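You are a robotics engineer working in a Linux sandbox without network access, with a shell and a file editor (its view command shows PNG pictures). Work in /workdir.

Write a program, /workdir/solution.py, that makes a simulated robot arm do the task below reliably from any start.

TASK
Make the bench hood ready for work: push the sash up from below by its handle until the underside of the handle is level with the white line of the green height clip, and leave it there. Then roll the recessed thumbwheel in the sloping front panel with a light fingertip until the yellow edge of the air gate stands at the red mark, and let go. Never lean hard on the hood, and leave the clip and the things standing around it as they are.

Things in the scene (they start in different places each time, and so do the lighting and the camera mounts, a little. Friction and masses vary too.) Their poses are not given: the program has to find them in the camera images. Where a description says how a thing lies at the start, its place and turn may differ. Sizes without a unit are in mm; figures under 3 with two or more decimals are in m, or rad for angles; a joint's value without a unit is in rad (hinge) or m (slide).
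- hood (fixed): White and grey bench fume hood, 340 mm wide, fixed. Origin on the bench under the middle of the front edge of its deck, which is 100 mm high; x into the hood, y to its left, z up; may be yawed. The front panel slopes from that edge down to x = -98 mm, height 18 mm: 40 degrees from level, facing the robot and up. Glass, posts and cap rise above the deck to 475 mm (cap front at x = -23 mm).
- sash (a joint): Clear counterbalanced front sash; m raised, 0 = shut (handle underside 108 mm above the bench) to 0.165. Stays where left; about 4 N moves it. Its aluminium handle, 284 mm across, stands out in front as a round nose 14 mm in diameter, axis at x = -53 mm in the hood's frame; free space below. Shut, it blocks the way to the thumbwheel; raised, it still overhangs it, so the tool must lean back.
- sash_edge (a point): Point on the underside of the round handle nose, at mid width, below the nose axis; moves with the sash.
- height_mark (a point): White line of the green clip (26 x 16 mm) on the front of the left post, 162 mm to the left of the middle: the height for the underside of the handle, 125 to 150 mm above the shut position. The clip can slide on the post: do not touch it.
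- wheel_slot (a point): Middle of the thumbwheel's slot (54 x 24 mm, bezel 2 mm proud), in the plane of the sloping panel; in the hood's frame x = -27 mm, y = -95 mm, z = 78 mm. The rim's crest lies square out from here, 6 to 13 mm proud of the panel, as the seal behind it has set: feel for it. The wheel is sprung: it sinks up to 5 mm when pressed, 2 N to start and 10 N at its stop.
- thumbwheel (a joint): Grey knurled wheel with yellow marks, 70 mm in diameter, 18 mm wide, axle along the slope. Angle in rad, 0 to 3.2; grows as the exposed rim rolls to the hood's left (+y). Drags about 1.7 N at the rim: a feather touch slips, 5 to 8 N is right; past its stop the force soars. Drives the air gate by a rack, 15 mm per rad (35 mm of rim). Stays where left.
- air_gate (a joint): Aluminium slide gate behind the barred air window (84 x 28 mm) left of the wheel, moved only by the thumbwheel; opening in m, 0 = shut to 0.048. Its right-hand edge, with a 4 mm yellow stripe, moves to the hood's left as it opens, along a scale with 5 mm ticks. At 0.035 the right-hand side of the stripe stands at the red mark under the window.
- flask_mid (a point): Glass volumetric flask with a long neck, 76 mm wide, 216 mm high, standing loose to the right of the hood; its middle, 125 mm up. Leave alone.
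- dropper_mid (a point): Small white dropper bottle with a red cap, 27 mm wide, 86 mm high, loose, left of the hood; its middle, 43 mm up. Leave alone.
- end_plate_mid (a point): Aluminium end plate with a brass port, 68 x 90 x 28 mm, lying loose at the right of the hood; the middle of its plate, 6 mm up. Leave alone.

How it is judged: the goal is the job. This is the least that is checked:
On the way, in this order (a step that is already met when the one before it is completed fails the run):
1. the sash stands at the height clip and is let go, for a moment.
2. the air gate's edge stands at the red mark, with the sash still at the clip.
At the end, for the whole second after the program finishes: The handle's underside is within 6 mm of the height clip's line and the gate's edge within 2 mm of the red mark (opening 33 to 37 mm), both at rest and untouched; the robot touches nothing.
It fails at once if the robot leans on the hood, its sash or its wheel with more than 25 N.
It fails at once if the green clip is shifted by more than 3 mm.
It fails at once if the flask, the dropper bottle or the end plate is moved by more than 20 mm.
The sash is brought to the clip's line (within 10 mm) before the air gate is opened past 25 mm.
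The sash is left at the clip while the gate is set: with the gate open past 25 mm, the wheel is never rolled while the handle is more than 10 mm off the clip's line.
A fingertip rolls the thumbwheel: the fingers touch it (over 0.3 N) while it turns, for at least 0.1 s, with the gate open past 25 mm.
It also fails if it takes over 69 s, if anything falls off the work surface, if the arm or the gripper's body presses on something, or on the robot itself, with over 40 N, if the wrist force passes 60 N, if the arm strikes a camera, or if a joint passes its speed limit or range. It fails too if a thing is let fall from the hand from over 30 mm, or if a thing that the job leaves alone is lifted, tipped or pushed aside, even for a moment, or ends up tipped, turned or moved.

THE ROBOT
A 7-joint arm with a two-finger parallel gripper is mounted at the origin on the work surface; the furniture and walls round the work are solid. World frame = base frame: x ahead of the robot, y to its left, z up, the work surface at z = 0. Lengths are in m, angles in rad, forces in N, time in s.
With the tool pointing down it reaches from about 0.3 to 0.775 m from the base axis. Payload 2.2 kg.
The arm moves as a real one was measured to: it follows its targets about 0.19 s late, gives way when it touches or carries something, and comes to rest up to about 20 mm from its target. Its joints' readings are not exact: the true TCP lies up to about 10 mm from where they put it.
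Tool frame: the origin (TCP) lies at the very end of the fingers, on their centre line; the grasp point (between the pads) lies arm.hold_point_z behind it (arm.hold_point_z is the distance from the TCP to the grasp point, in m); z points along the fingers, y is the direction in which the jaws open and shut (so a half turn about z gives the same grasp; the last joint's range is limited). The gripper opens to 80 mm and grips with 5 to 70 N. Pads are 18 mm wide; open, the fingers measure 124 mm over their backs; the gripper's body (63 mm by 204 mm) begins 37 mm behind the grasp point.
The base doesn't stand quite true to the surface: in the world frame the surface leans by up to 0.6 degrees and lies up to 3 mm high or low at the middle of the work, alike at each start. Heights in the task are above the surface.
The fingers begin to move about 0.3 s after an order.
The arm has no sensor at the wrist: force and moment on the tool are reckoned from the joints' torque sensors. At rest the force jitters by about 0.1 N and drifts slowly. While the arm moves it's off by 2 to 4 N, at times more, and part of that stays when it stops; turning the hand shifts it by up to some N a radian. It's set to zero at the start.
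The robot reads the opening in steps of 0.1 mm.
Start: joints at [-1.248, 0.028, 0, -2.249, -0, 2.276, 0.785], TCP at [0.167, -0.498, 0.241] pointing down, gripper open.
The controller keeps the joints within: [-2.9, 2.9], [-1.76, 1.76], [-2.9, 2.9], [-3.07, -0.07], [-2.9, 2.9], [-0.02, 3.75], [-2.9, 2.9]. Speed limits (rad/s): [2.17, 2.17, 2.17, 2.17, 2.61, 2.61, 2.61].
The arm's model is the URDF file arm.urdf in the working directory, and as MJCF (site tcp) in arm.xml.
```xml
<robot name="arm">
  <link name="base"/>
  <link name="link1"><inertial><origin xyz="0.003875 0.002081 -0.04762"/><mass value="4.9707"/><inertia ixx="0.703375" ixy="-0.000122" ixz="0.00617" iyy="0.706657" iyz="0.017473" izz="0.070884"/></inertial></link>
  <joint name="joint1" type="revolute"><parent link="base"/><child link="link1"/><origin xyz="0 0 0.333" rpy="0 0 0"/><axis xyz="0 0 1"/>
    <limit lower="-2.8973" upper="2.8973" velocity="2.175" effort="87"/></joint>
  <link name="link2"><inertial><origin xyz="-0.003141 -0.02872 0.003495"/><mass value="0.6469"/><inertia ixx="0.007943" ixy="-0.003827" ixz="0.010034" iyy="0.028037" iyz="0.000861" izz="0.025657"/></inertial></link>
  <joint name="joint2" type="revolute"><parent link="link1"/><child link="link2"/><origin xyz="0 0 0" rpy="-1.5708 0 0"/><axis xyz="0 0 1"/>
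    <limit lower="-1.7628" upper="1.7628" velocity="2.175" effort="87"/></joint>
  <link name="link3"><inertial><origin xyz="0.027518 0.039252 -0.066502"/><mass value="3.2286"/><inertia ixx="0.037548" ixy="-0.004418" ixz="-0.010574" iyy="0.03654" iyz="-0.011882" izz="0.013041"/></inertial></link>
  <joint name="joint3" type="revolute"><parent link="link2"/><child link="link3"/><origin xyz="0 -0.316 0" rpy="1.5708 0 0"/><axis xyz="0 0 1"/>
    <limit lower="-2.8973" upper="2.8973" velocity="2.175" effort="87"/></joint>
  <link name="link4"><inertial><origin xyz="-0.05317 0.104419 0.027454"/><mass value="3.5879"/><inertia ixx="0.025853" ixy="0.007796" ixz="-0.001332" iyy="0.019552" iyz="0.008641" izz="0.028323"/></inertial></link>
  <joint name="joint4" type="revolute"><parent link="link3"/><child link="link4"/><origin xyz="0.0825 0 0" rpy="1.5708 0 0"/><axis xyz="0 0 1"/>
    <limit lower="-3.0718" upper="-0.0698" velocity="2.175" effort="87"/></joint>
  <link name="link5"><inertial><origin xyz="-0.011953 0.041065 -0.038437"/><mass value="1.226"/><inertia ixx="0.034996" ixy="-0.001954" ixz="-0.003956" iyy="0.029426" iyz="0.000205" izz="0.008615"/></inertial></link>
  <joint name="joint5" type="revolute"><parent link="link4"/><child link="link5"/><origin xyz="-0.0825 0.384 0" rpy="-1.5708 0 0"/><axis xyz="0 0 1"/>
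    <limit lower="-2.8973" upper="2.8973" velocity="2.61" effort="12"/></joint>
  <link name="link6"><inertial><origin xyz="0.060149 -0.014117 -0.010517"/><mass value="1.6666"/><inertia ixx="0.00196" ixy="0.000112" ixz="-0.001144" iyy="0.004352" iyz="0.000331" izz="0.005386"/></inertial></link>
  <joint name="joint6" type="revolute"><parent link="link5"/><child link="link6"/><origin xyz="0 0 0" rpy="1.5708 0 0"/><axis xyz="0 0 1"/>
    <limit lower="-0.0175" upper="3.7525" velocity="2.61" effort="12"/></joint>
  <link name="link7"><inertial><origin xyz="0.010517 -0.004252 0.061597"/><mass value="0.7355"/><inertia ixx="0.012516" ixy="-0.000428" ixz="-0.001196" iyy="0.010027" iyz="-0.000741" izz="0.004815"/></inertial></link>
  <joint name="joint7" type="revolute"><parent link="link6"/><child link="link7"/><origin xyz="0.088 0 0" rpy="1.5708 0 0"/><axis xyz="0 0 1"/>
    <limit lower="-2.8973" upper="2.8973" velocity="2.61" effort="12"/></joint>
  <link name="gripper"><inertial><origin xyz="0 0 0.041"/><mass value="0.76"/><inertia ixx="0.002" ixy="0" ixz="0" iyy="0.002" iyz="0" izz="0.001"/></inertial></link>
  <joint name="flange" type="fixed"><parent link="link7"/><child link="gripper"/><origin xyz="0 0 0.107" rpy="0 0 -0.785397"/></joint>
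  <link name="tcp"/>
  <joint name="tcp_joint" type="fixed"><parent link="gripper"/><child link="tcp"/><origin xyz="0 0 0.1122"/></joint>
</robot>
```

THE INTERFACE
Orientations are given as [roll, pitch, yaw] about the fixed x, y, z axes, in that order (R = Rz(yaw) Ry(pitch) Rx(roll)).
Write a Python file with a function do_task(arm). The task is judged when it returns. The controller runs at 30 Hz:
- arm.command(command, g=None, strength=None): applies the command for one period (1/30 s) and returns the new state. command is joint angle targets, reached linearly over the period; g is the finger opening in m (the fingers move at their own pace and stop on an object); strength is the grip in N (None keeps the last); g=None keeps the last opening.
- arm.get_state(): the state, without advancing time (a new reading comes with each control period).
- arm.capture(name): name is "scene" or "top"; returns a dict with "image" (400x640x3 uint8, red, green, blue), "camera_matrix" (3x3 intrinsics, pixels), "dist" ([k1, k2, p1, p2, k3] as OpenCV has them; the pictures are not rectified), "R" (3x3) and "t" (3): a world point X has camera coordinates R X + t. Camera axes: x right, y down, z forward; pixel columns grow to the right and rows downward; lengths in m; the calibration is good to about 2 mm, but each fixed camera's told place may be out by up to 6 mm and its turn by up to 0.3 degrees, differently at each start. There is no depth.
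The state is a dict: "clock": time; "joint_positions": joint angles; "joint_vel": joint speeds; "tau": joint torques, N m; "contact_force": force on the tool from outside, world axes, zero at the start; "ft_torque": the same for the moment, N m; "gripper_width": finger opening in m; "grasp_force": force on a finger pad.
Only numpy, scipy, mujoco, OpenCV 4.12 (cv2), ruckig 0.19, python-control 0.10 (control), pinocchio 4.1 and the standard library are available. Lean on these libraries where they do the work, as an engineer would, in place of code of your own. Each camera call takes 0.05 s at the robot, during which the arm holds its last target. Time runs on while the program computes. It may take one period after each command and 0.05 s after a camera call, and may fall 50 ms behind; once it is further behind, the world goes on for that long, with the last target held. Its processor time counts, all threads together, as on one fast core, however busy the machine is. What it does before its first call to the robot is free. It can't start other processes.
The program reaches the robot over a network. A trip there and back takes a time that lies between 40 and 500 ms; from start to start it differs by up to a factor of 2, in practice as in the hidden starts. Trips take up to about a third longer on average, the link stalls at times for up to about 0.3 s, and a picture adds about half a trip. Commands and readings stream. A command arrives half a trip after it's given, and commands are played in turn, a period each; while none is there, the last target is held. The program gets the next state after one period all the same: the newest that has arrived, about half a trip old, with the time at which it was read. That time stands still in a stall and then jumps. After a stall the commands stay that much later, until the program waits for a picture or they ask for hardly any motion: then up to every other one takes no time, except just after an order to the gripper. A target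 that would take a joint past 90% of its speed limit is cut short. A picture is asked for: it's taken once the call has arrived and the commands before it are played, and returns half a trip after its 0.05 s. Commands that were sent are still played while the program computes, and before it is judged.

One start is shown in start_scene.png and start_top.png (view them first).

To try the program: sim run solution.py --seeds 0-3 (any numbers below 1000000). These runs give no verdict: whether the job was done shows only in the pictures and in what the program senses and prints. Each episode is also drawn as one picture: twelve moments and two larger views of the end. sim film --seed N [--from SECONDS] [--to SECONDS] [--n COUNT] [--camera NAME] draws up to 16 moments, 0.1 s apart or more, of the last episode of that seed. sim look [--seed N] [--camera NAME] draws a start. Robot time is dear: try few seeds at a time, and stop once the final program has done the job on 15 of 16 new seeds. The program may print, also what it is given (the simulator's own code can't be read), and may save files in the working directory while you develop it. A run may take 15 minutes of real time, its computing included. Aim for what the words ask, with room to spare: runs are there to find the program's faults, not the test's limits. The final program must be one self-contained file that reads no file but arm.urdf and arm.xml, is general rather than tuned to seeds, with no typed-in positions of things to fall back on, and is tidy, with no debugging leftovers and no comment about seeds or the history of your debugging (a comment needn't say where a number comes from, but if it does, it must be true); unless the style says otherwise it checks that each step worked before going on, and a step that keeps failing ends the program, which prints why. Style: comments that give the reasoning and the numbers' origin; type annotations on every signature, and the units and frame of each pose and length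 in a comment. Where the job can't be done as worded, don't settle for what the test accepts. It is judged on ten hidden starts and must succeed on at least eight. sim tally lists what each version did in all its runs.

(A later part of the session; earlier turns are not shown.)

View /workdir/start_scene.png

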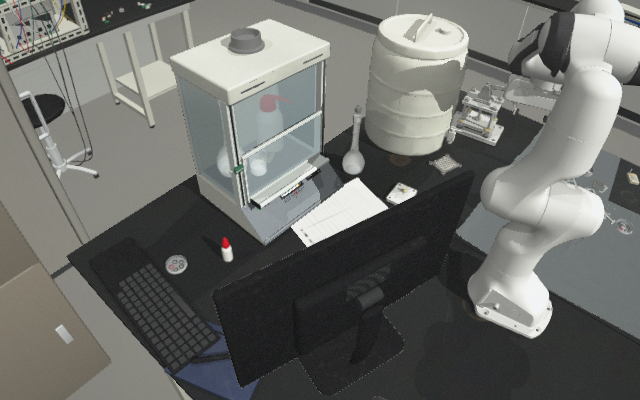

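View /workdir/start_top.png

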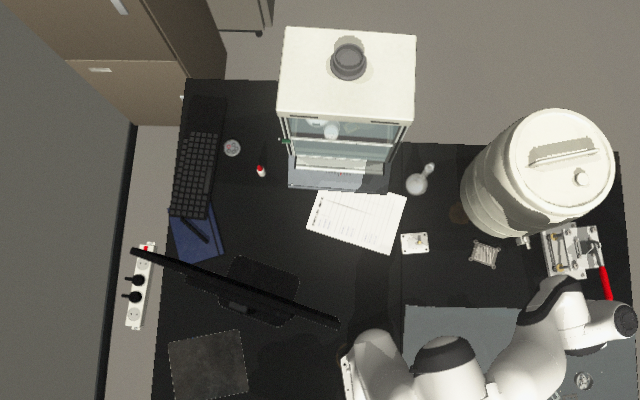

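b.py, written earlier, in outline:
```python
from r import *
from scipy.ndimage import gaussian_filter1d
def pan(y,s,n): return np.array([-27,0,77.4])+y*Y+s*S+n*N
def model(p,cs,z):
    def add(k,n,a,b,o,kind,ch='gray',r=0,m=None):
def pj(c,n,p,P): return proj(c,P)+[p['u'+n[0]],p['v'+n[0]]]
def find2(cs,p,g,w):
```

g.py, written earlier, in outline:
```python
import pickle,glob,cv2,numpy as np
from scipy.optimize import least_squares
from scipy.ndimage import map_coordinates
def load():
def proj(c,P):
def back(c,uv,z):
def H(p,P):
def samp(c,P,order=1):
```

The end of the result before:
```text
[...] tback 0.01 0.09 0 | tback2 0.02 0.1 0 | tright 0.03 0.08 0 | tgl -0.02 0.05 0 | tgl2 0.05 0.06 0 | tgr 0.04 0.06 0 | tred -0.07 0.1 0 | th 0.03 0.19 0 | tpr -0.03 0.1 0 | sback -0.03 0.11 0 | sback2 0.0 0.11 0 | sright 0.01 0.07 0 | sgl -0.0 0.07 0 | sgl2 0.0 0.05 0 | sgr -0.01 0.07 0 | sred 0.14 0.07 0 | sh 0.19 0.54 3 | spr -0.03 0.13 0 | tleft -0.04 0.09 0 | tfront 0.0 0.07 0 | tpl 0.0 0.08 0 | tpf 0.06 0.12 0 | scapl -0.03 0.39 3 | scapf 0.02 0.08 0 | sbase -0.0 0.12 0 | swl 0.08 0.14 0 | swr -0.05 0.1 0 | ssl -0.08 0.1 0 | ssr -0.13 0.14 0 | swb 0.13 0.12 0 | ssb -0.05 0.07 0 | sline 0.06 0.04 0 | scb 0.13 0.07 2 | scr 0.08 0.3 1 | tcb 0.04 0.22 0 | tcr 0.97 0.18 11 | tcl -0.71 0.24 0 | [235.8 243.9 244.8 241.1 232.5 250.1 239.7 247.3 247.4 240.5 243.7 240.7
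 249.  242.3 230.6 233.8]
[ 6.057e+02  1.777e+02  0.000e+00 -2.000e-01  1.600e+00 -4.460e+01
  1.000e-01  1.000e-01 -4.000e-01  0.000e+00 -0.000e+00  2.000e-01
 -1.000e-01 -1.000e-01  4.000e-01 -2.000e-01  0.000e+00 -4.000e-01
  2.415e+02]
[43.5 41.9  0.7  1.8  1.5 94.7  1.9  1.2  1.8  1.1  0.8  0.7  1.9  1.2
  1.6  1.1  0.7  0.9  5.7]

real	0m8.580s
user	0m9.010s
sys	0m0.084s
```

```bash
cd /workdir; cat > c.py <<'E'
from b import *
p,XX=pickle.load(open('data/fit2.pk','rb'))
def cc(d,x):
    cs=cams(d,x)
    for n in cs:
        K=cs[n]['camera_matrix'].copy(); K[0,2]+=p['u'+n[0]]; K[1,2]+=p['v'+n[0]]; cs[n]['camera_matrix']=K
    return cs
C=[cc(d,x) for d,x in zip(D,XX)]
Zv=np.array([0,0,1.]); Xv=np.array([1.,0,0])
if __name__=='__main__':
  A=[];B=[];R=[]
  for c,x in zip(C,XX):
    ur,vr=(.2,.12),(.04,-.04)
    A.append(samp(c['scene'],plane((-.01466,0,x[18]),Y,Zv,ur,vr),3)); B.append(samp(c['top'],plane((0,0,x[18]+.008),Y,Xv,ur,vr),3))
    o=-c['scene']['R'].T@c['scene']['t']-[-.015,.162,.24]; 
    pr=A[-1][150:170,:,0].mean(0)-.5*(A[-1][128:138,:,0].mean(0)+A[-1][180:184,:,0].mean(0)); ys=200-np.arange(len(pr))*.25; w=np.clip(pr,0,np.percentile(pr[110:190],30))*(abs(ys-162)<17)
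    R.append((o[1]/o[0],o[2]/o[0],(w*ys).sum()/w.sum())); o=-c['top']['R'].T@c['top']['t']-[-.015,.162,.24];print(np.round(R[-1],2),o[0]/o[2])
  R=np.array(R); print(np.polyfit(R[:,0],R[:,2],1))
  cv2.imwrite('pics/b.png',cv2.resize(np.hstack([grid(1.4*np.mean(a,0),ur,vr) for a in (A,B)]),None,fx=2.5,fy=2.5))
  ur,vr=(.19,-.19),(.2,.06)
  I=[grid(samp(c['scene'],plane((-.053,0,0),Y,Zv,ur,(.16,.08),.0007),3),ur,(.16,.08),.0007) for c in C]
  cv2.imwrite('pics/a.png',np.vstack([np.hstack(I[i:i+2]) for i in range(0,16,2)]))
E
python c.py
```

View /workdir/pics/b.png

View /workdir/pics/a.png

```text
[ -1.    -1.37 160.3 ] -0.3019251653063843
[ -0.77  -1.02 158.71] -0.3826939240738162
[ -0.44  -1.07 161.04] -0.2931283622343844
[ -0.53  -1.05 160.83] -0.2815909671810177
[ -0.71  -1.1  160.28] -0.3379214036736197
[ -0.51  -1.05 160.65] -0.3067519942257962
[ -0.56  -0.97 160.33] -0.372458682208207
[ -0.53  -1.08 160.96] -0.2798573354955041
[ -0.55  -0.9  160.4 ] -0.3742899968255382
[ -0.53  -1.04 160.17] -0.3100692772524738
[ -0.89  -1.15 160.38] -0.3603860498916279
[ -0.76  -1.2  159.97] -0.3345265627620825
[ -0.74  -1.15 160.28] -0.2825002113873783
[ -0.88  -1.3  160.03] -0.32227054984464204
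[ -0.54  -0.97 160.17] -0.36258005131070536
[ -0.44  -0.99 161.09] -0.31646392105689475
[  1.68805745 161.44405182]
```

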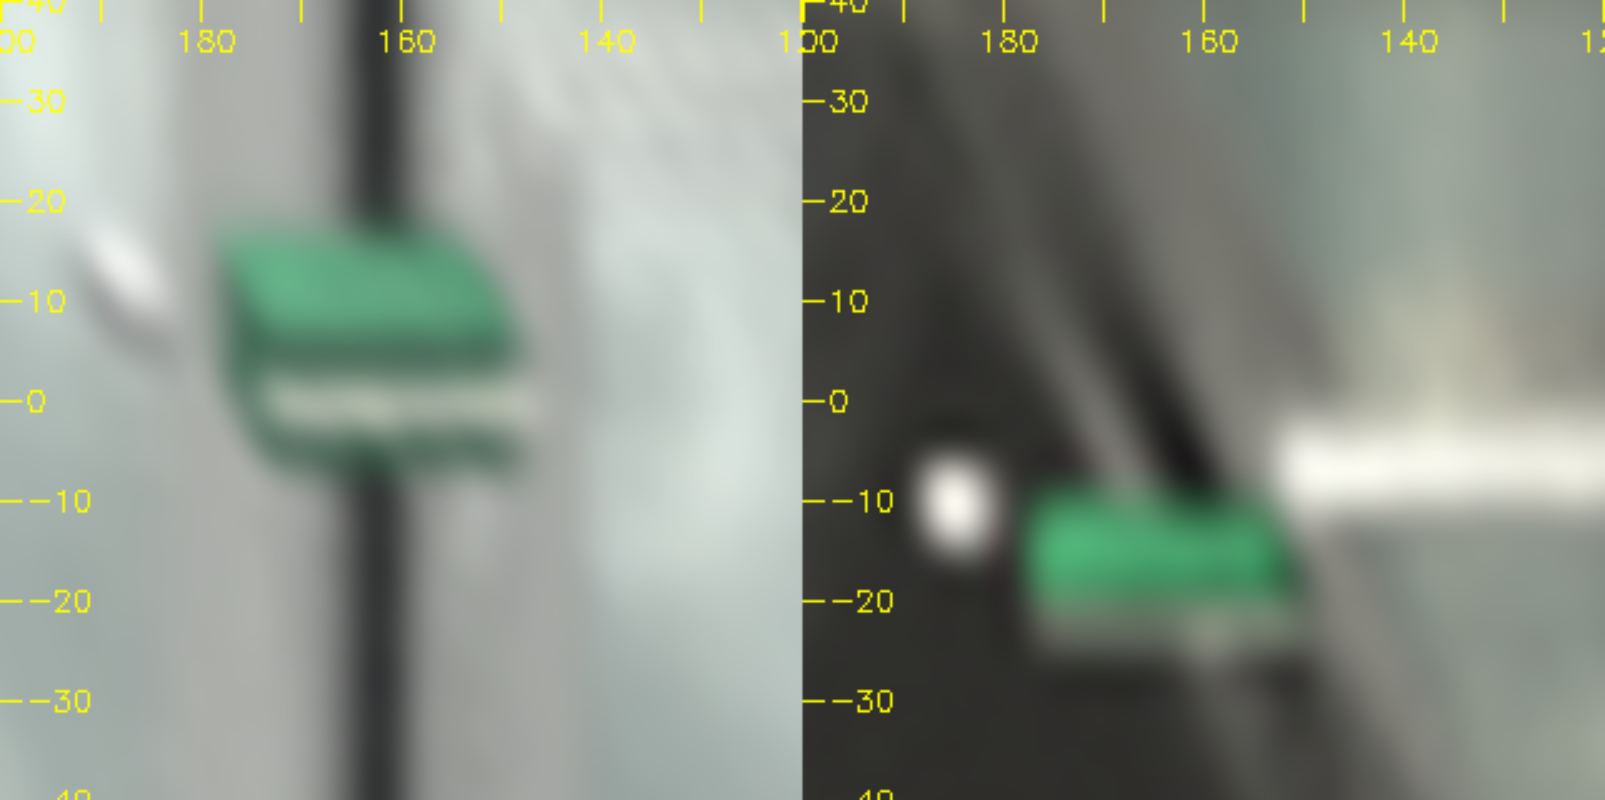

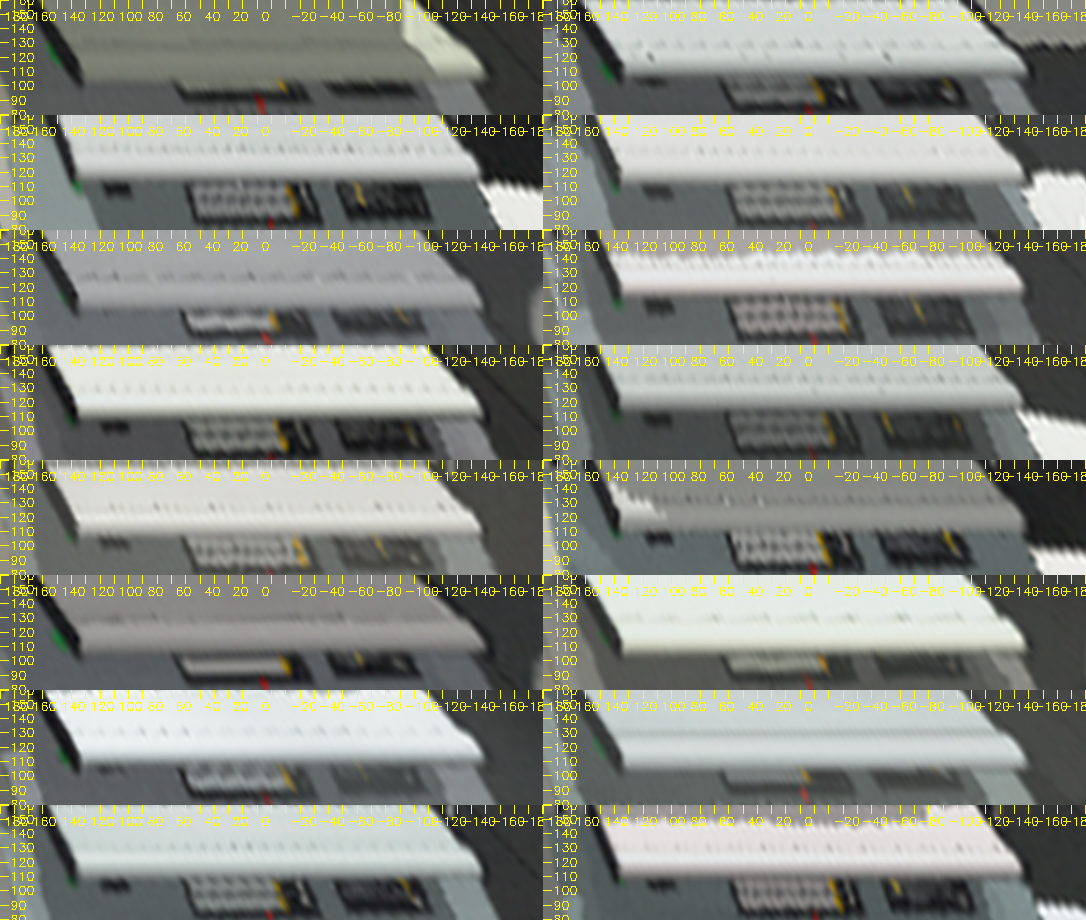

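```bash
cd /workdir; cat > m.py <<'E'
from c import *
# mean world-rectified top view, and triangulation of furniture
d=D[3]
for n in d: cv2.imwrite(f'pics/{n}0.png',cv2.resize(d[n]['image'][...,::-1].astype(np.uint8),None,fx=2,fy=2)*1.5)
im=np.vstack([cv2.imread(f'pics/{n}0.png') for n in d]); cv2.imwrite('pics/a.png',im)
I=[]
for c in C:
    I.append(grid(samp(c['top'],plane((0,0,.04),Y,Xv,(-.12,-.4),(.1,-.35),.001)),(-.12,-.4),(.1,-.35),.001))
cv2.imwrite('pics/b.png',np.vstack([np.hstack(I[i:i+6]) for i in (0,5,10)]))
E
python m.py 2>/dev/null
```

View /workdir/pics/a.png

View /workdir/pics/b.png

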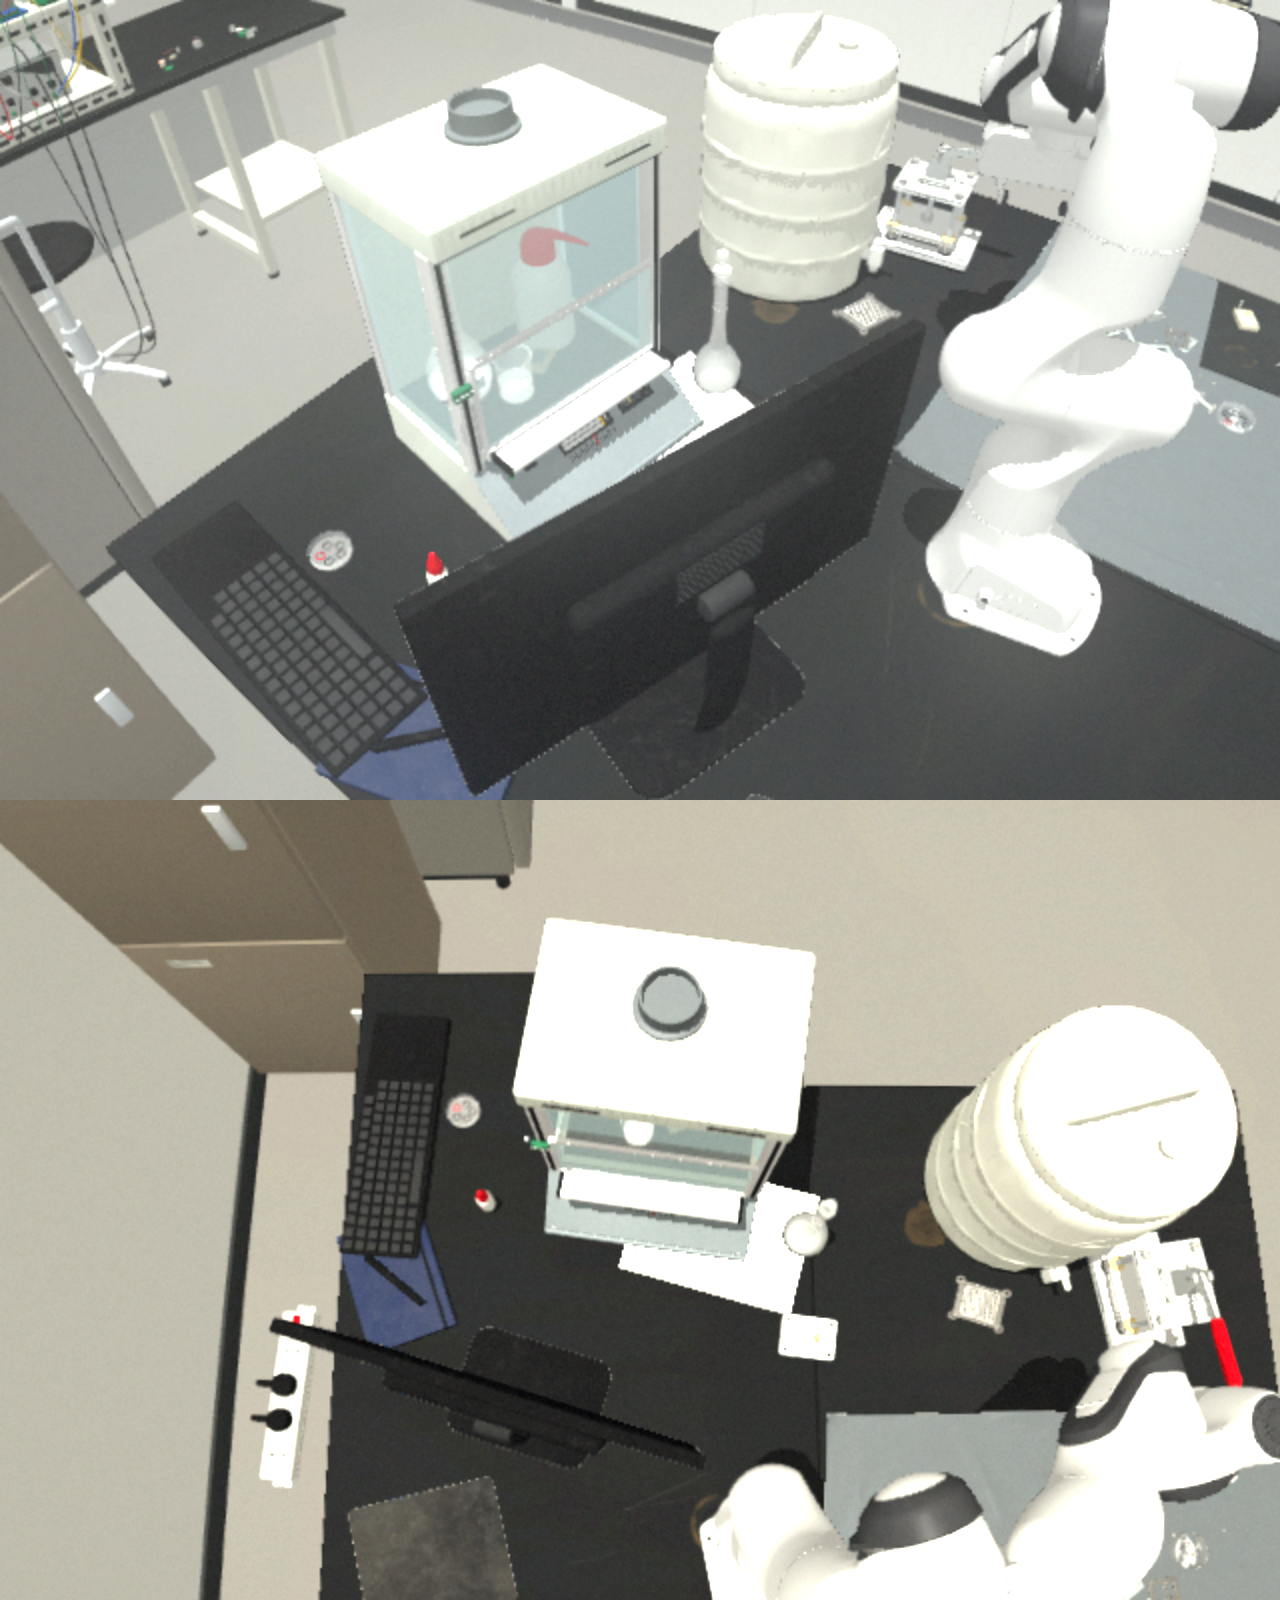

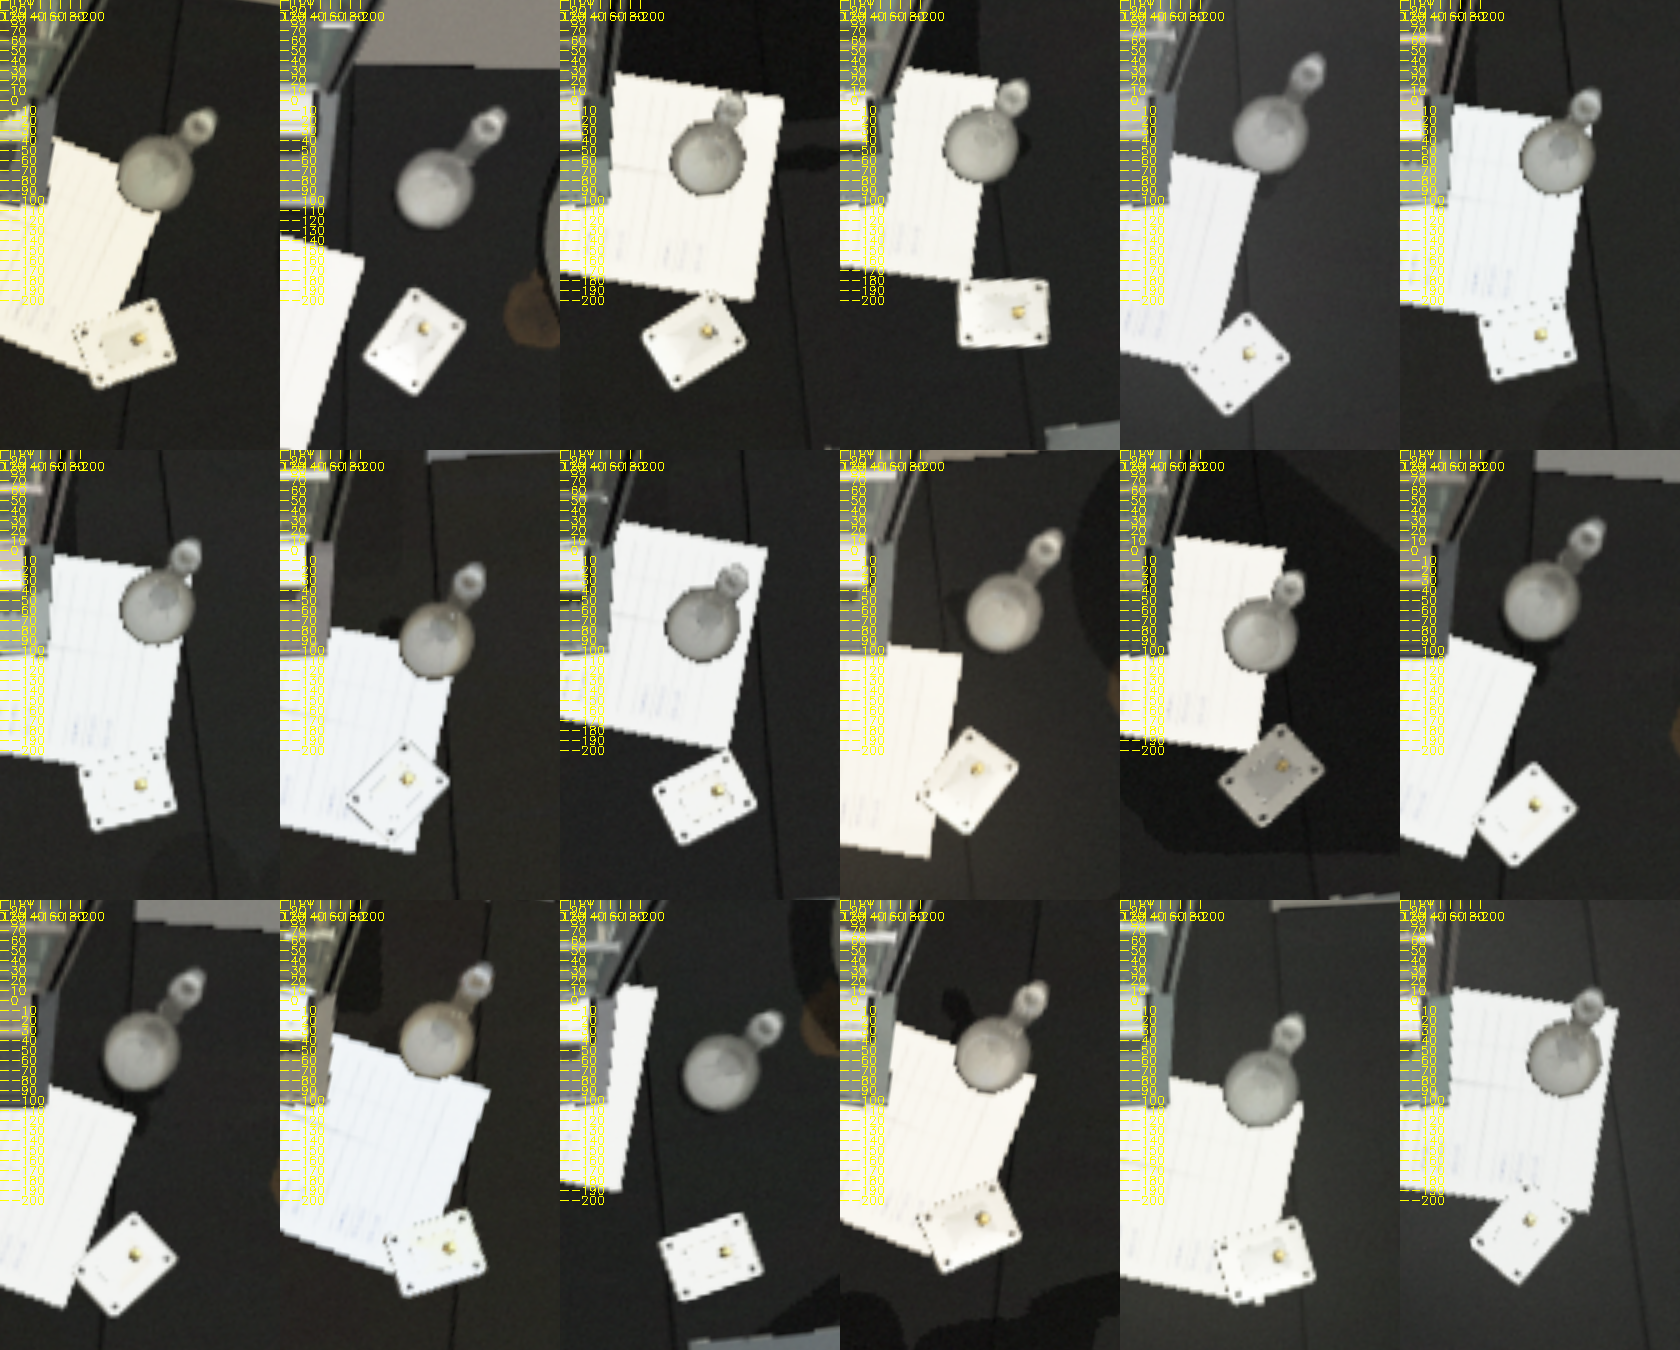

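```bash
cd /workdir; cat > k.py <<'E'
from g import *
import pinocchio as pin
d=load()[3]
def tri(a,b):
    return least_squares(lambda P:np.r_[proj(d['scene'],P)-np.array(a)/2,proj(d['top'],P)-(np.array(b)-[0,800])/2],[.3,0,.2]).x.round(3)
print('mon',tri((922,323),(702,1460)),tri((397,607),(272,1325)),'barrel',tri((848,44),(1168,1147)),tri((805,45),(1120,1112)),tri((945,152),(1190,1280)))
print(back(d['top'],np.array([[1120,206],[1120,425],[1235,310],[1010,310]])/2,.41).round(3))
m=pin.buildModelFromUrdf('arm.urdf'); dd=m.createData(); fid=m.getFrameId('tcp')
def fk(q): pin.framesForwardKinematics(m,dd,q); return dd.oMf[fid]
def Rt(a,yaw):
    z=np.array([np.sin(a),0,-np.cos(a)]); y=np.array([0,-1.,0]); return pin.rpy.rpyToMatrix(0,0,yaw)@np.c_[np.cross(y,z),y,z]
print(fk(np.array([0,0.028,0,-2.249,0,2.276,.785])))
lo,hi=m.lowerPositionLimit,m.upperPositionLimit
def ik(p,R,q0):
    def f(q):
        T=fk(q); mg=np.minimum(q-lo,hi-q)
        return np.r_[100*(T.translation-p),30*pin.log3(T.rotation@R.T),.03*(q-q0),2*np.maximum(0,.3-mg)]
    r=least_squares(f,q0); q=r.x; fk(q)
    return f'{q.round(2)} margin {np.minimum(q-lo,hi-q).min():.2f} elbow {dd.oMi[4].translation.round(2)} wrist {dd.oMi[5].translation.round(2)}'
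for hp in [(.54,.09,-.15),(.54,.09,.15),(.54,.24,.15),(.54,.24,-.15),(.62,.16,0),(.7,.09,0)]:
    print(hp)
    for nm,P,a in [('sash',(-.045,-.06,.085),60),('sash',(-.045,-.06,.085),50),('sash',(-.045,-.06,.085),45),('wheel',(-.033,-.095,.085),40),('wheel',(-.033,-.095,.085),30)]:
        print(' ',nm,a,ik(H(hp,np.array(P)),Rt(np.radians(a),hp[2]),np.array([0,.3,0,-2.5,0,3.4,.785])))
E
python k.py
```

```text
mon [0.131 0.113 0.417] [0.291 0.623 0.42 ] barrel [ 0.516 -0.5    0.396] [ 0.56  -0.437  0.404] [ 0.366 -0.638  0.195]
[[ 0.71  -0.452  0.41 ]
 [ 0.414 -0.413  0.41 ]
 [ 0.566 -0.591  0.41 ]
 [ 0.564 -0.286  0.41 ]]
  R =
    0.999999   0.00039679       -0.001
 0.000396798           -1  7.34373e-06
-0.000999997 -7.74053e-06    -0.999999
  p =    0.524793 3.35692e-06     0.24085

(0.54, 0.09, -0.15)
  sash 60 [ 1.38  1.35 -1.05 -2.71  0.    4.2   2.15] margin -0.45 elbow [0.13 0.3  0.36] wrist [ 0.28 -0.02  0.18]
  sash 50 [ 1.04  0.8  -0.82 -2.73  0.    4.05  1.54] margin -0.30 elbow [0.19 0.2  0.51] wrist [0.27 0.01 0.18]
  sash 45 [ 0.91  0.65 -0.72 -2.73  0.    3.93  1.38] margin -0.18 elbow [0.19 0.16 0.55] wrist [0.28 0.02 0.19]
  wheel 40 [ 0.53  0.49 -0.46 -2.72  0.    3.83  1.12] margin -0.07 elbow [0.2  0.08 0.58] wrist [0.29 0.   0.2 ]
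  wheel 30 [ 0.39  0.36 -0.34 -2.69  0.01  3.54  1.02] margin 0.22 elbow [0.18 0.04 0.6 ] wrist [0.31 0.01 0.23]
(0.54, 0.09, 0.15)
  sash 60 [-0.97  1.12  0.9  -2.64 -0.    4.33 -0.17] margin -0.57 elbow [ 0.23 -0.22  0.42] wrist [0.28 0.06 0.15]
  sash 50 [-0.48  0.65  0.48 -2.67 -0.    4.1   0.42] margin -0.35 elbow [ 0.24 -0.08  0.54] wrist [0.28 0.02 0.16]
  sash 45 [-0.38  0.55  0.38 -2.68 -0.    3.96  0.51] margin -0.21 elbow [ 0.23 -0.06  0.56] wrist [0.29 0.02 0.18]
  wheel 40 [-0.54  0.52  0.46 -2.63 -0.    3.77  0.43] margin -0.01 elbow [ 0.21 -0.08  0.57] wrist [ 0.32 -0.01  0.2 ]
  wheel 30 [-0.38  0.39  0.32 -2.6  -0.03  3.48  0.55] margin 0.27 elbow [ 0.19 -0.05  0.59] wrist [ 0.34 -0.02  0.23]
(0.54, 0.24, 0.15)
  sash 60 [ 1.44  1.2  -0.98 -2.58  0.    4.18  1.89] margin -0.43 elbow [0.11 0.3  0.41] wrist [0.31 0.07 0.16]
  sash 50 [ 1.08  0.74 -0.67 -2.6   0.    3.99  1.36] margin -0.24 elbow [0.17 0.21 0.52] wrist [0.3  0.1  0.17]
  sash 45 [ 0.96  0.62 -0.57 -2.6   0.    3.87  1.24] margin -0.12 elbow [0.17 0.17 0.55] wrist [0.3  0.1  0.19]
  wheel 40 [ 0.61  0.51 -0.32 -2.58  0.    3.75  1.02] margin 0.01 elbow [0.2  0.11 0.57] wrist [0.32 0.09 0.2 ]
  wheel 30 [ 0.48  0.41 -0.17 -2.54  0.07  3.46  0.89] margin 0.29 elbow [0.18 0.08 0.59] wrist [0.34 0.1  0.23]
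(0.54, 0.24, -0.15)
  sash 60 [ 1.81  1.31 -1.11 -2.63  0.01  3.74  2.3 ] margin 0.01 elbow [-0.    0.32  0.38] wrist [0.28 0.13 0.19]
  sash 50 [ 1.63  0.97 -1.04 -2.63  0.01  3.68  1.97] margin 0.08 elbow [0.05 0.29 0.48] wrist [0.29 0.14 0.2 ]
  sash 45 [ 1.55  0.83 -0.99 -2.62  0.01  3.61  1.83] margin 0.14 elbow [0.08 0.26 0.51] wrist [0.29 0.14 0.21]
  wheel 40 [ 1.33  0.67 -0.88 -2.63  0.01  3.6   1.62] margin 0.15 elbow [0.12 0.21 0.55] wrist [0.3  0.11 0.22]
  wheel 30 [ 0.99  0.45 -0.47 -2.55  0.63  3.4   0.89] margin 0.35 elbow [0.14 0.15 0.59] wrist [0.31 0.17 0.23]
(0.62, 0.16, 0)
  sash 60 [ 1.12  1.1  -0.9  -2.43  0.    4.1   1.72] margin -0.35 elbow [0.19 0.25 0.43] wrist [0.36 0.03 0.15]
  sash 50 [ 0.8   0.74 -0.58 -2.45  0.    3.9   1.29] margin -0.15 elbow [0.22 0.16 0.52] wrist [0.36 0.06 0.17]
  sash 45 [ 0.69  0.64 -0.48 -2.45  0.    3.78  1.19] margin -0.02 elbow [0.22 0.13 0.54] wrist [0.36 0.07 0.18]
  wheel 40 [ 0.4   0.56 -0.26 -2.42  0.    3.65  1.  ] margin 0.10 elbow [0.23 0.07 0.56] wrist [0.38 0.05 0.2 ]
  wheel 30 [ 0.28  0.48 -0.13 -2.38  0.14  3.37  0.83] margin 0.38 elbow [0.21 0.05 0.58] wrist [0.4  0.06 0.23]
(0.7, 0.09, 0)
  sash 60 [ 0.33  0.85 -0.3  -2.18  0.    4.04  1.04] margin -0.29 elbow [0.28 0.07 0.48] wrist [0.42 0.01 0.12]
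  sash 50 [ 0.19  0.72 -0.15 -2.21  0.    3.8   0.91] margin -0.04 elbow [0.27 0.04 0.52] wrist [0.43 0.02 0.16]
  sash 45 [ 0.16  0.68 -0.12 -2.21  0.    3.67  0.89] margin 0.09 elbow [0.26 0.03 0.53] wrist [0.44 0.02 0.18]
  wheel 40 [-0.02  0.65  0.01 -2.16 -0.    3.51  0.77] margin 0.24 elbow [ 0.26 -0.    0.53] wrist [ 0.46 -0.    0.2 ]
  wheel 30 [-0.02  0.6   0.01 -2.11 -0.    3.24  0.78] margin 0.51 elbow [ 0.25 -0.    0.55] wrist [ 0.48 -0.    0.23]
```

```bash
cd /workdir; cat > k2.py <<'E'
from g import H
import numpy as np, pinocchio as pin
from scipy.optimize import least_squares
np.set_printoptions(suppress=True,linewidth=200)
m=pin.buildModelFromUrdf('arm.urdf'); dd=m.createData(); fid=m.getFrameId('tcp')
def fk(q): pin.framesForwardKinematics(m,dd,q); return dd.oMf[fid]
def Rt(a,yaw,sg=1):
    z=np.array([np.sin(a),0,-np.cos(a)]); y=np.array([0,-1.*sg,0]); return pin.rpy.rpyToMatrix(0,0,yaw)@np.c_[np.cross(y,z),y,z]
lo,hi=m.lowerPositionLimit,m.upperPositionLimit
CAP=[(3,(0,0,-.22),(0,0,-.07),.06),(4,(0,0,-.06),(0,0,.06),.06),(5,(0,0,-.31),(0,0,-.21),.06),(5,(0,.08,-.2),(0,.08,-.06),.03),(5,(0,.08,0),(0,0,0),.055),(6,(0,0,0),(.088,0,0),.055),(7,(0,0,-.04),(0,0,.08),.046),(7,(.042,.042,.08),(.042,.042,.085),.03),(7,(.052,.052,.14),(-.052,-.052,.14),.035)]
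SP=[(j,np.linspace(a,b,5),r) for j,a,b,r in CAP]
RAD=np.concatenate([[r]*5 for *_,r in CAP])
def box(P,l,h): 
    d=np.maximum(np.array(l)-P,P-np.array(h)); return np.linalg.norm(np.maximum(d,0),axis=1)+np.minimum(d.max(1),0)
def clear(q,hp,zh):
    fk(q); P=np.vstack([p@dd.oMi[j].rotation.T+dd.oMi[j].translation for j,p,r in SP])
    Q=H((0,0,-hp[2]),P-[hp[0],hp[1],0]); M=H((0,0,-np.arctan2(.51,.16)),P-[.131,.113,0])
    o=dict(mon=box(M,(-.005,-.015,0),(.54,.02,.425)),bar=np.hypot(np.maximum(np.hypot(P[:,0]-.565,P[:,1]+.44)-.165,0),np.maximum(P[:,2]-.42,0)),tab=P[:,2]-.03,
      cap=box(Q,(-.023,-.17,.435),(.2,.17,.475)),glass=box(Q,(-.012,-.17,0),(.2,.17,.475)),handle=box(Q,(-.06,-.146,zh),(0,.146,zh+.014)),flask=box(Q,(-.1,-.3,0),(-.02,-.245,.216)),base=np.where(np.arange(len(P))>=20,box(P,(0,0,0),(0,0,.333))-.085,1))
    return {k:v-RAD for k,v in o.items()}
def ik(p,R,q0,hp,zh,w=1):
    def f(q):
        T=fk(q); mg=np.minimum(q-lo,hi-q); e=np.r_[100*(T.translation-p),30*pin.log3(T.rotation@R.T)]
        return np.r_[e,.1*(q-q0),w*2*np.maximum(0,.4-mg),[w*15*max(0,.06-v[:35].min()) for v in clear(q,hp,zh).values()]]
    r=least_squares(f,q0); return r.x
def desc(q,hp,zh):
    c={k:int(v.min()*1e3) for k,v in clear(q,hp,zh).items() if v.min()<.06}
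    return f'{q.round(2)} mg {np.minimum(q-lo,hi-q).min():.2f} el {dd.oMi[4].translation.round(2)} {c}'
HP=[(.54,.09,-.15),(.54,.09,.15),(.54,.24,.15),(.54,.24,-.15),(.62,.16,0),(.7,.09,0),(.7,.24,-.15)]
if __name__=='__main__':
  for q0 in ([-.6,.5,.6,-2.2,-2.2,2.2,2.6],[-.6,.5,.6,-2.2,2.2,2.2,-1.6],[.6,.5,-.6,-2.2,2.2,2.2,-1.2]):
   print(q0)
   for hp in HP:
    print(hp)
    for nm,P,a,zh in [('sash',(-.04,-.06,.085),70,.108),('sashup',(-.04,-.06,.245),70,.258),('wheel',(-.033,-.095,.085),45,.233)]:
        print(' ',nm,a,desc(ik(H(hp,np.array(P)),Rt(np.radians(a),hp[2]),np.array(q0),hp,zh),hp,zh))
E
python k2.py
```

```text
[-0.6, 0.5, 0.6, -2.2, -2.2, 2.2, 2.6]
(0.54, 0.09, -0.15)
  sash 70 [-1.4   1.17  1.1  -2.7  -3.16  1.87  2.85] mg -0.26 el [ 0.12 -0.29  0.42] {'tab': 48, 'handle': 18}
  sashup 70 [ 1.41 -1.18 -1.51 -2.82 -2.72  2.01  2.59] mg 0.18 el [ 0.04 -0.3   0.46] {'handle': 19}
  wheel 45 [-1.54  1.12  1.26 -2.6  -2.54  2.23  2.5 ] mg 0.35 el [ 0.09 -0.29  0.45] {'glass': 42, 'handle': 41, 'flask': 41}
(0.54, 0.09, 0.15)
  sash 70 [-1.61  1.37  1.11 -2.54 -3.34  2.4   2.6 ] mg -0.44 el [ 0.06 -0.32  0.36] {'tab': 25, 'handle': 18}
  sashup 70 [ 1.33 -1.41 -1.65 -2.68 -2.8   2.44  2.21] mg 0.09 el [ 0.   -0.32  0.38] {'handle': 19}
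  wheel 45 [-1.57  1.22  1.2  -2.45 -2.52  2.54  2.1 ] mg 0.38 el [ 0.08 -0.31  0.41] {'glass': 42, 'handle': 41, 'flask': 41}
(0.54, 0.24, 0.15)
  sash 70 [-1.09  1.22  1.12 -2.56 -3.14  1.98  2.8 ] mg -0.24 el [ 0.21 -0.24  0.41] {'tab': 45, 'handle': 18}
  sashup 70 [ 1.78 -1.18 -1.57 -2.67 -2.74  2.08  2.56] mg 0.16 el [ 0.14 -0.27  0.45] {'handle': 19}
  wheel 45 [-1.22  1.27  1.25 -2.47 -2.51  2.23  2.33] mg 0.38 el [ 0.18 -0.26  0.4 ] {'glass': 42, 'handle': 41, 'flask': 41}
(0.54, 0.24, -0.15)
  sash 70 [-0.91  1.26  1.14 -2.61 -2.91  1.51  2.9 ] mg -0.02 el [ 0.25 -0.2   0.4 ] {'mon': 21, 'tab': 47, 'handle': 18, 'flask': 58}
  sashup 70 [-1.15  1.3   1.6  -2.73 -2.63  1.52  2.62] mg 0.27 el [ 0.2  -0.24  0.42] {'mon': 21, 'handle': 18}
  wheel 45 [-1.17  1.39  1.32 -2.58 -2.5   1.78  2.55] mg 0.35 el [ 0.2  -0.26  0.37] {'glass': 42, 'handle': 41, 'flask': 41}
(0.62, 0.16, 0)
  sash 70 [-1.16  1.25  1.13 -2.4  -3.1   2.05  2.78] mg -0.20 el [ 0.19 -0.26  0.4 ] {'tab': 42, 'handle': 18}
  sashup 70 [-2.42 -0.07  2.62 -2.38 -2.77  2.61  3.7 ] mg -0.80 el [0.1  0.03 0.64] {'handle': 19}
  wheel 45 [-1.26  1.28  1.24 -2.31 -2.46  2.27  2.3 ] mg 0.44 el [ 0.17 -0.27  0.4 ] {'glass': 42, 'handle': 41, 'flask': 41}
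(0.7, 0.09, 0)
  sash 70 [-1.19  1.34  1.14 -2.12 -3.12  2.32  2.7 ] mg -0.22 el [ 0.19 -0.26  0.37] {'tab': 34, 'handle': 18}
  sashup 70 [-1.34  1.17  1.43 -2.22 -2.75  2.38  2.5 ] mg 0.15 el [ 0.15 -0.27  0.45] {'handle': 19}
  wheel 45 [-1.09  1.11  1.06 -1.98 -2.33  2.61  2.28] mg 0.57 el [ 0.2  -0.23  0.44] {'glass': 42, 'handle': 41, 'flask': 41}
(0.7, 0.24, -0.15)
  sash 70 [-0.75  1.28  1.12 -2.12 -2.86  1.85  2.83] mg 0.04 el [ 0.28 -0.16  0.39] {'tab': 46, 'handle': 19}
  sashup 70 [-0.94  1.2   1.46 -2.23 -2.62  1.85  2.59] mg 0.28 el [ 0.24 -0.19  0.44] {'handle': 19}
  wheel 45 [-0.91  1.37  1.27 -2.06 -2.38  2.04  2.41] mg 0.40 el [ 0.26 -0.2   0.37] {'glass': 42, 'handle': 41, 'flask': 41}
[-0.6, 0.5, 0.6, -2.2, 2.2, 2.2, -1.6]
(0.54, 0.09, -0.15)
  sash 70 [-0.89  0.55  0.9  -2.69  3.36  1.94 -2.81] mg -0.46 el [ 0.18 -0.12  0.58] {'tab': 46, 'handle': 19}
  sashup 70 [-1.15 -0.78  1.45 -2.62  3.18  2.73 -1.54] mg -0.28 el [-0.01  0.23  0.57] {'mon': 15, 'handle': 18}
  wheel 45 [ 1.32  0.7  -1.08 -2.45  2.8   2.76 -1.28] mg 0.10 el [0.13 0.21 0.55] {'mon': 32, 'glass': 41, 'handle': 31, 'flask': 40}
(0.54, 0.09, 0.15)
  sash 70 [-0.69  0.42  0.6  -2.61  2.93  2.15 -2.56] mg -0.04 el [ 0.18 -0.09  0.59] {'tab': 46, 'handle': 19}
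  sashup 70 [-1.19 -0.52  1.32 -2.68  2.8   2.43 -1.63] mg 0.10 el [0.02 0.16 0.62] {'mon': 55, 'handle': 19}
  wheel 45 [ 0.67  0.39 -0.62 -2.4   2.62  2.71 -1.77] mg 0.27 el [0.17 0.07 0.6 ] {'mon': 53, 'glass': 39, 'handle': 31, 'flask': 41}
(0.54, 0.24, 0.15)
  sash 70 [-0.36  0.49  0.67 -2.54  3.35  2.07 -2.71] mg -0.45 el [ 0.21 -0.02  0.58] {'tab': 46, 'handle': 19}
  sashup 70 [-1.08 -0.71  1.55 -2.5   3.12  2.69 -1.57] mg -0.22 el [-0.02  0.22  0.57] {'mon': 21, 'handle': 18}
  wheel 45 [ 1.28  0.6  -0.87 -2.29  2.83  2.83 -1.5 ] mg 0.07 el [0.13 0.19 0.56] {'mon': 35, 'glass': 37, 'handle': 31, 'flask': 40}
(0.54, 0.24, -0.15)
  sash 70 [-0.84  1.12  1.12 -2.6   3.44  1.55 -3.26] mg -0.55 el [ 0.26 -0.17  0.44] {'mon': 20, 'tab': 45, 'handle': 18}
  sashup 70 [-1.06 -1.18  1.7  -2.34  2.95  3.09 -0.82] mg -0.05 el [-0.07  0.3   0.45] {'mon': -7, 'handle': 19}
  wheel 45 [ 1.5   0.76 -1.   -2.24  3.08  3.06 -1.32] mg -0.18 el [0.09 0.24 0.53] {'mon': -20, 'glass': 37, 'handle': 30, 'flask': 40}
(0.62, 0.16, 0)
  sash 70 [-0.27  0.51  0.45 -2.37  3.37  2.18 -2.64] mg -0.47 el [ 0.22 -0.02  0.57] {'tab': 46, 'handle': 18}
  sashup 70 [-1.44 -0.74  1.7  -2.34  3.08  2.71 -1.52] mg -0.18 el [0.05 0.23 0.56] {'mon': 29, 'handle': 18}
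  wheel 45 [ 1.13  0.76 -0.89 -2.15  2.62  2.84 -1.18] mg 0.28 el [0.17 0.2  0.53] {'mon': 8, 'glass': 43, 'handle': 32, 'flask': 41}
(0.7, 0.09, 0)
  sash 70 [-0.19  0.6   0.23 -2.11  3.2   2.36 -2.52] mg -0.30 el [ 0.24 -0.03  0.55] {'tab': 46, 'handle': 19}
  sashup 70 [ 1.3   0.75 -1.26 -2.14  2.88  2.64 -1.42] mg 0.01 el [0.14 0.2  0.55] {'mon': 26, 'handle': 19}
  wheel 45 [ 0.32  0.67 -0.28 -1.81  2.66  3.03 -1.69] mg 0.24 el [0.25 0.06 0.53] {'mon': 30, 'glass': 37, 'handle': 31, 'flask': 40}
(0.7, 0.24, -0.15)
  sash 70 [-0.5   0.94  0.88 -2.09  3.6   1.99 -3.15] mg -0.70 el [ 0.28 -0.08  0.48] {'tab': 45, 'handle': 19}
  sashup 70 [ 1.51  1.08 -1.29 -1.84  3.08  3.11 -1.17] mg -0.18 el [0.1  0.28 0.46] {'mon': -29, 'handle': 17}
  wheel 45 [ 0.96  0.9  -0.65 -1.69  2.6   3.23 -1.01] mg 0.30 el [0.21 0.21 0.48] {'mon': -33, 'glass': 42, 'handle': 32, 'flask': 40}
[0.6, 0.5, -0.6, -2.2, 2.2, 2.2, -1.2]
(0.54, 0.09, -0.15)
  sash 70 [-0.88  0.54  0.89 -2.69  3.36  1.95 -2.8 ] mg -0.46 el [ 0.18 -0.12  0.58] {'tab': 46, 'handle': 19}
  sashup 70 [-1.15 -0.78  1.45 -2.62  3.18  2.73 -1.54] mg -0.28 el [-0.01  0.23  0.57] {'mon': 15, 'handle': 18}
  wheel 45 [ 1.32  0.7  -1.08 -2.45  2.8   2.76 -1.28] mg 0.10 el [0.13 0.21 0.55] {'mon': 32, 'glass': 41, 'handle': 31, 'flask': 40}
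(0.54, 0.09, 0.15)
  sash 70 [-0.66  0.41  0.58 -2.61  2.93  2.15 -2.55] mg -0.04 el [ 0.18 -0.08  0.59] {'tab': 46, 'handle': 19}
  sashup 70 [ 1.95  0.53 -1.82 -2.68  2.79  2.43 -1.62] mg 0.10 el [0.02 0.16 0.62] {'mon': 54, 'handle': 19}
  wheel 45 [ 0.71  0.4  -0.67 -2.4   2.61  2.7  -1.74] mg 0.28 el [0.17 0.08 0.6 ] {'mon': 51, 'glass': 38, 'handle': 31, 'flask': 41}
(0.54, 0.24, 0.15)
  sash 70 [-0.33  0.48  0.64 -2.54  3.35  2.08 -2.69] mg -0.46 el [ 0.21 -0.02  0.58] {'tab': 46, 'handle': 19}
  sashup 70 [ 2.06  0.72 -1.59 -2.5   3.12  2.69 -1.57] mg -0.22 el [-0.02  0.22  0.57] {'mon': 21, 'handle': 18}
  wheel 45 [ 1.28  0.6  -0.88 -2.29  2.83  2.83 -1.5 ] mg 0.07 el [0.12 0.19 0.56] {'mon': 35, 'glass': 37, 'handle': 31, 'flask': 40}
(0.54, 0.24, -0.15)
  sash 70 [-0.83  1.12  1.12 -2.6   3.45  1.55 -3.26] mg -0.55 el [ 0.26 -0.17  0.44] {'mon': 20, 'tab': 45, 'handle': 18}
  sashup 70 [-1.06 -1.18  1.7  -2.34  2.95  3.09 -0.82] mg -0.05 el [-0.07  0.3   0.44] {'mon': -8, 'handle': 19}
  wheel 45 [ 1.5   0.76 -1.   -2.24  3.07  3.06 -1.32] mg -0.18 el [0.09 0.24 0.53] {'mon': -21, 'glass': 37, 'handle': 30, 'flask': 40}
(0.62, 0.16, 0)
  sash 70 [ 1.21  0.75 -0.88 -2.32  3.41  2.39 -1.86] mg -0.51 el [0.15 0.21 0.53] {'mon': 16, 'tab': 48, 'handle': 18}
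  sashup 70 [ 1.7   0.74 -1.44 -2.34  3.08  2.71 -1.52] mg -0.18 el [0.05 0.23 0.56] {'mon': 29, 'handle': 18}
  wheel 45 [ 1.13  0.76 -0.89 -2.15  2.62  2.84 -1.18] mg 0.28 el [0.17 0.2  0.53] {'mon': 8, 'glass': 43, 'handle': 32, 'flask': 41}
(0.7, 0.09, 0)
  sash 70 [-0.17  0.59  0.21 -2.11  3.2   2.36 -2.51] mg -0.30 el [ 0.24 -0.02  0.55] {'tab': 46, 'handle': 19}
  sashup 70 [ 1.3   0.75 -1.26 -2.14  2.88  2.64 -1.42] mg 0.02 el [0.14 0.2  0.55] {'mon': 26, 'handle': 19}
  wheel 45 [ 0.33  0.67 -0.28 -1.82  2.66  3.03 -1.68] mg 0.24 el [0.25 0.06 0.53] {'mon': 30, 'glass': 37, 'handle': 31, 'flask': 40}
(0.7, 0.24, -0.15)
  sash 70 [ 1.29  1.05 -0.98 -1.9   3.81  2.8  -1.94] mg -0.91 el [0.15 0.27 0.45] {'mon': -33, 'tab': 48, 'handle': 19}
  sashup 70 [ 1.51  1.08 -1.29 -1.84  3.08  3.11 -1.16] mg -0.18 el [0.1  0.28 0.46] {'mon': -30, 'handle': 17}
  wheel 45 [ 0.96  0.9  -0.65 -1.69  2.6   3.23 -1.01] mg 0.30 el [0.21 0.21 0.48] {'mon': -34, 'glass': 42, 'handle': 32, 'flask': 40}
```

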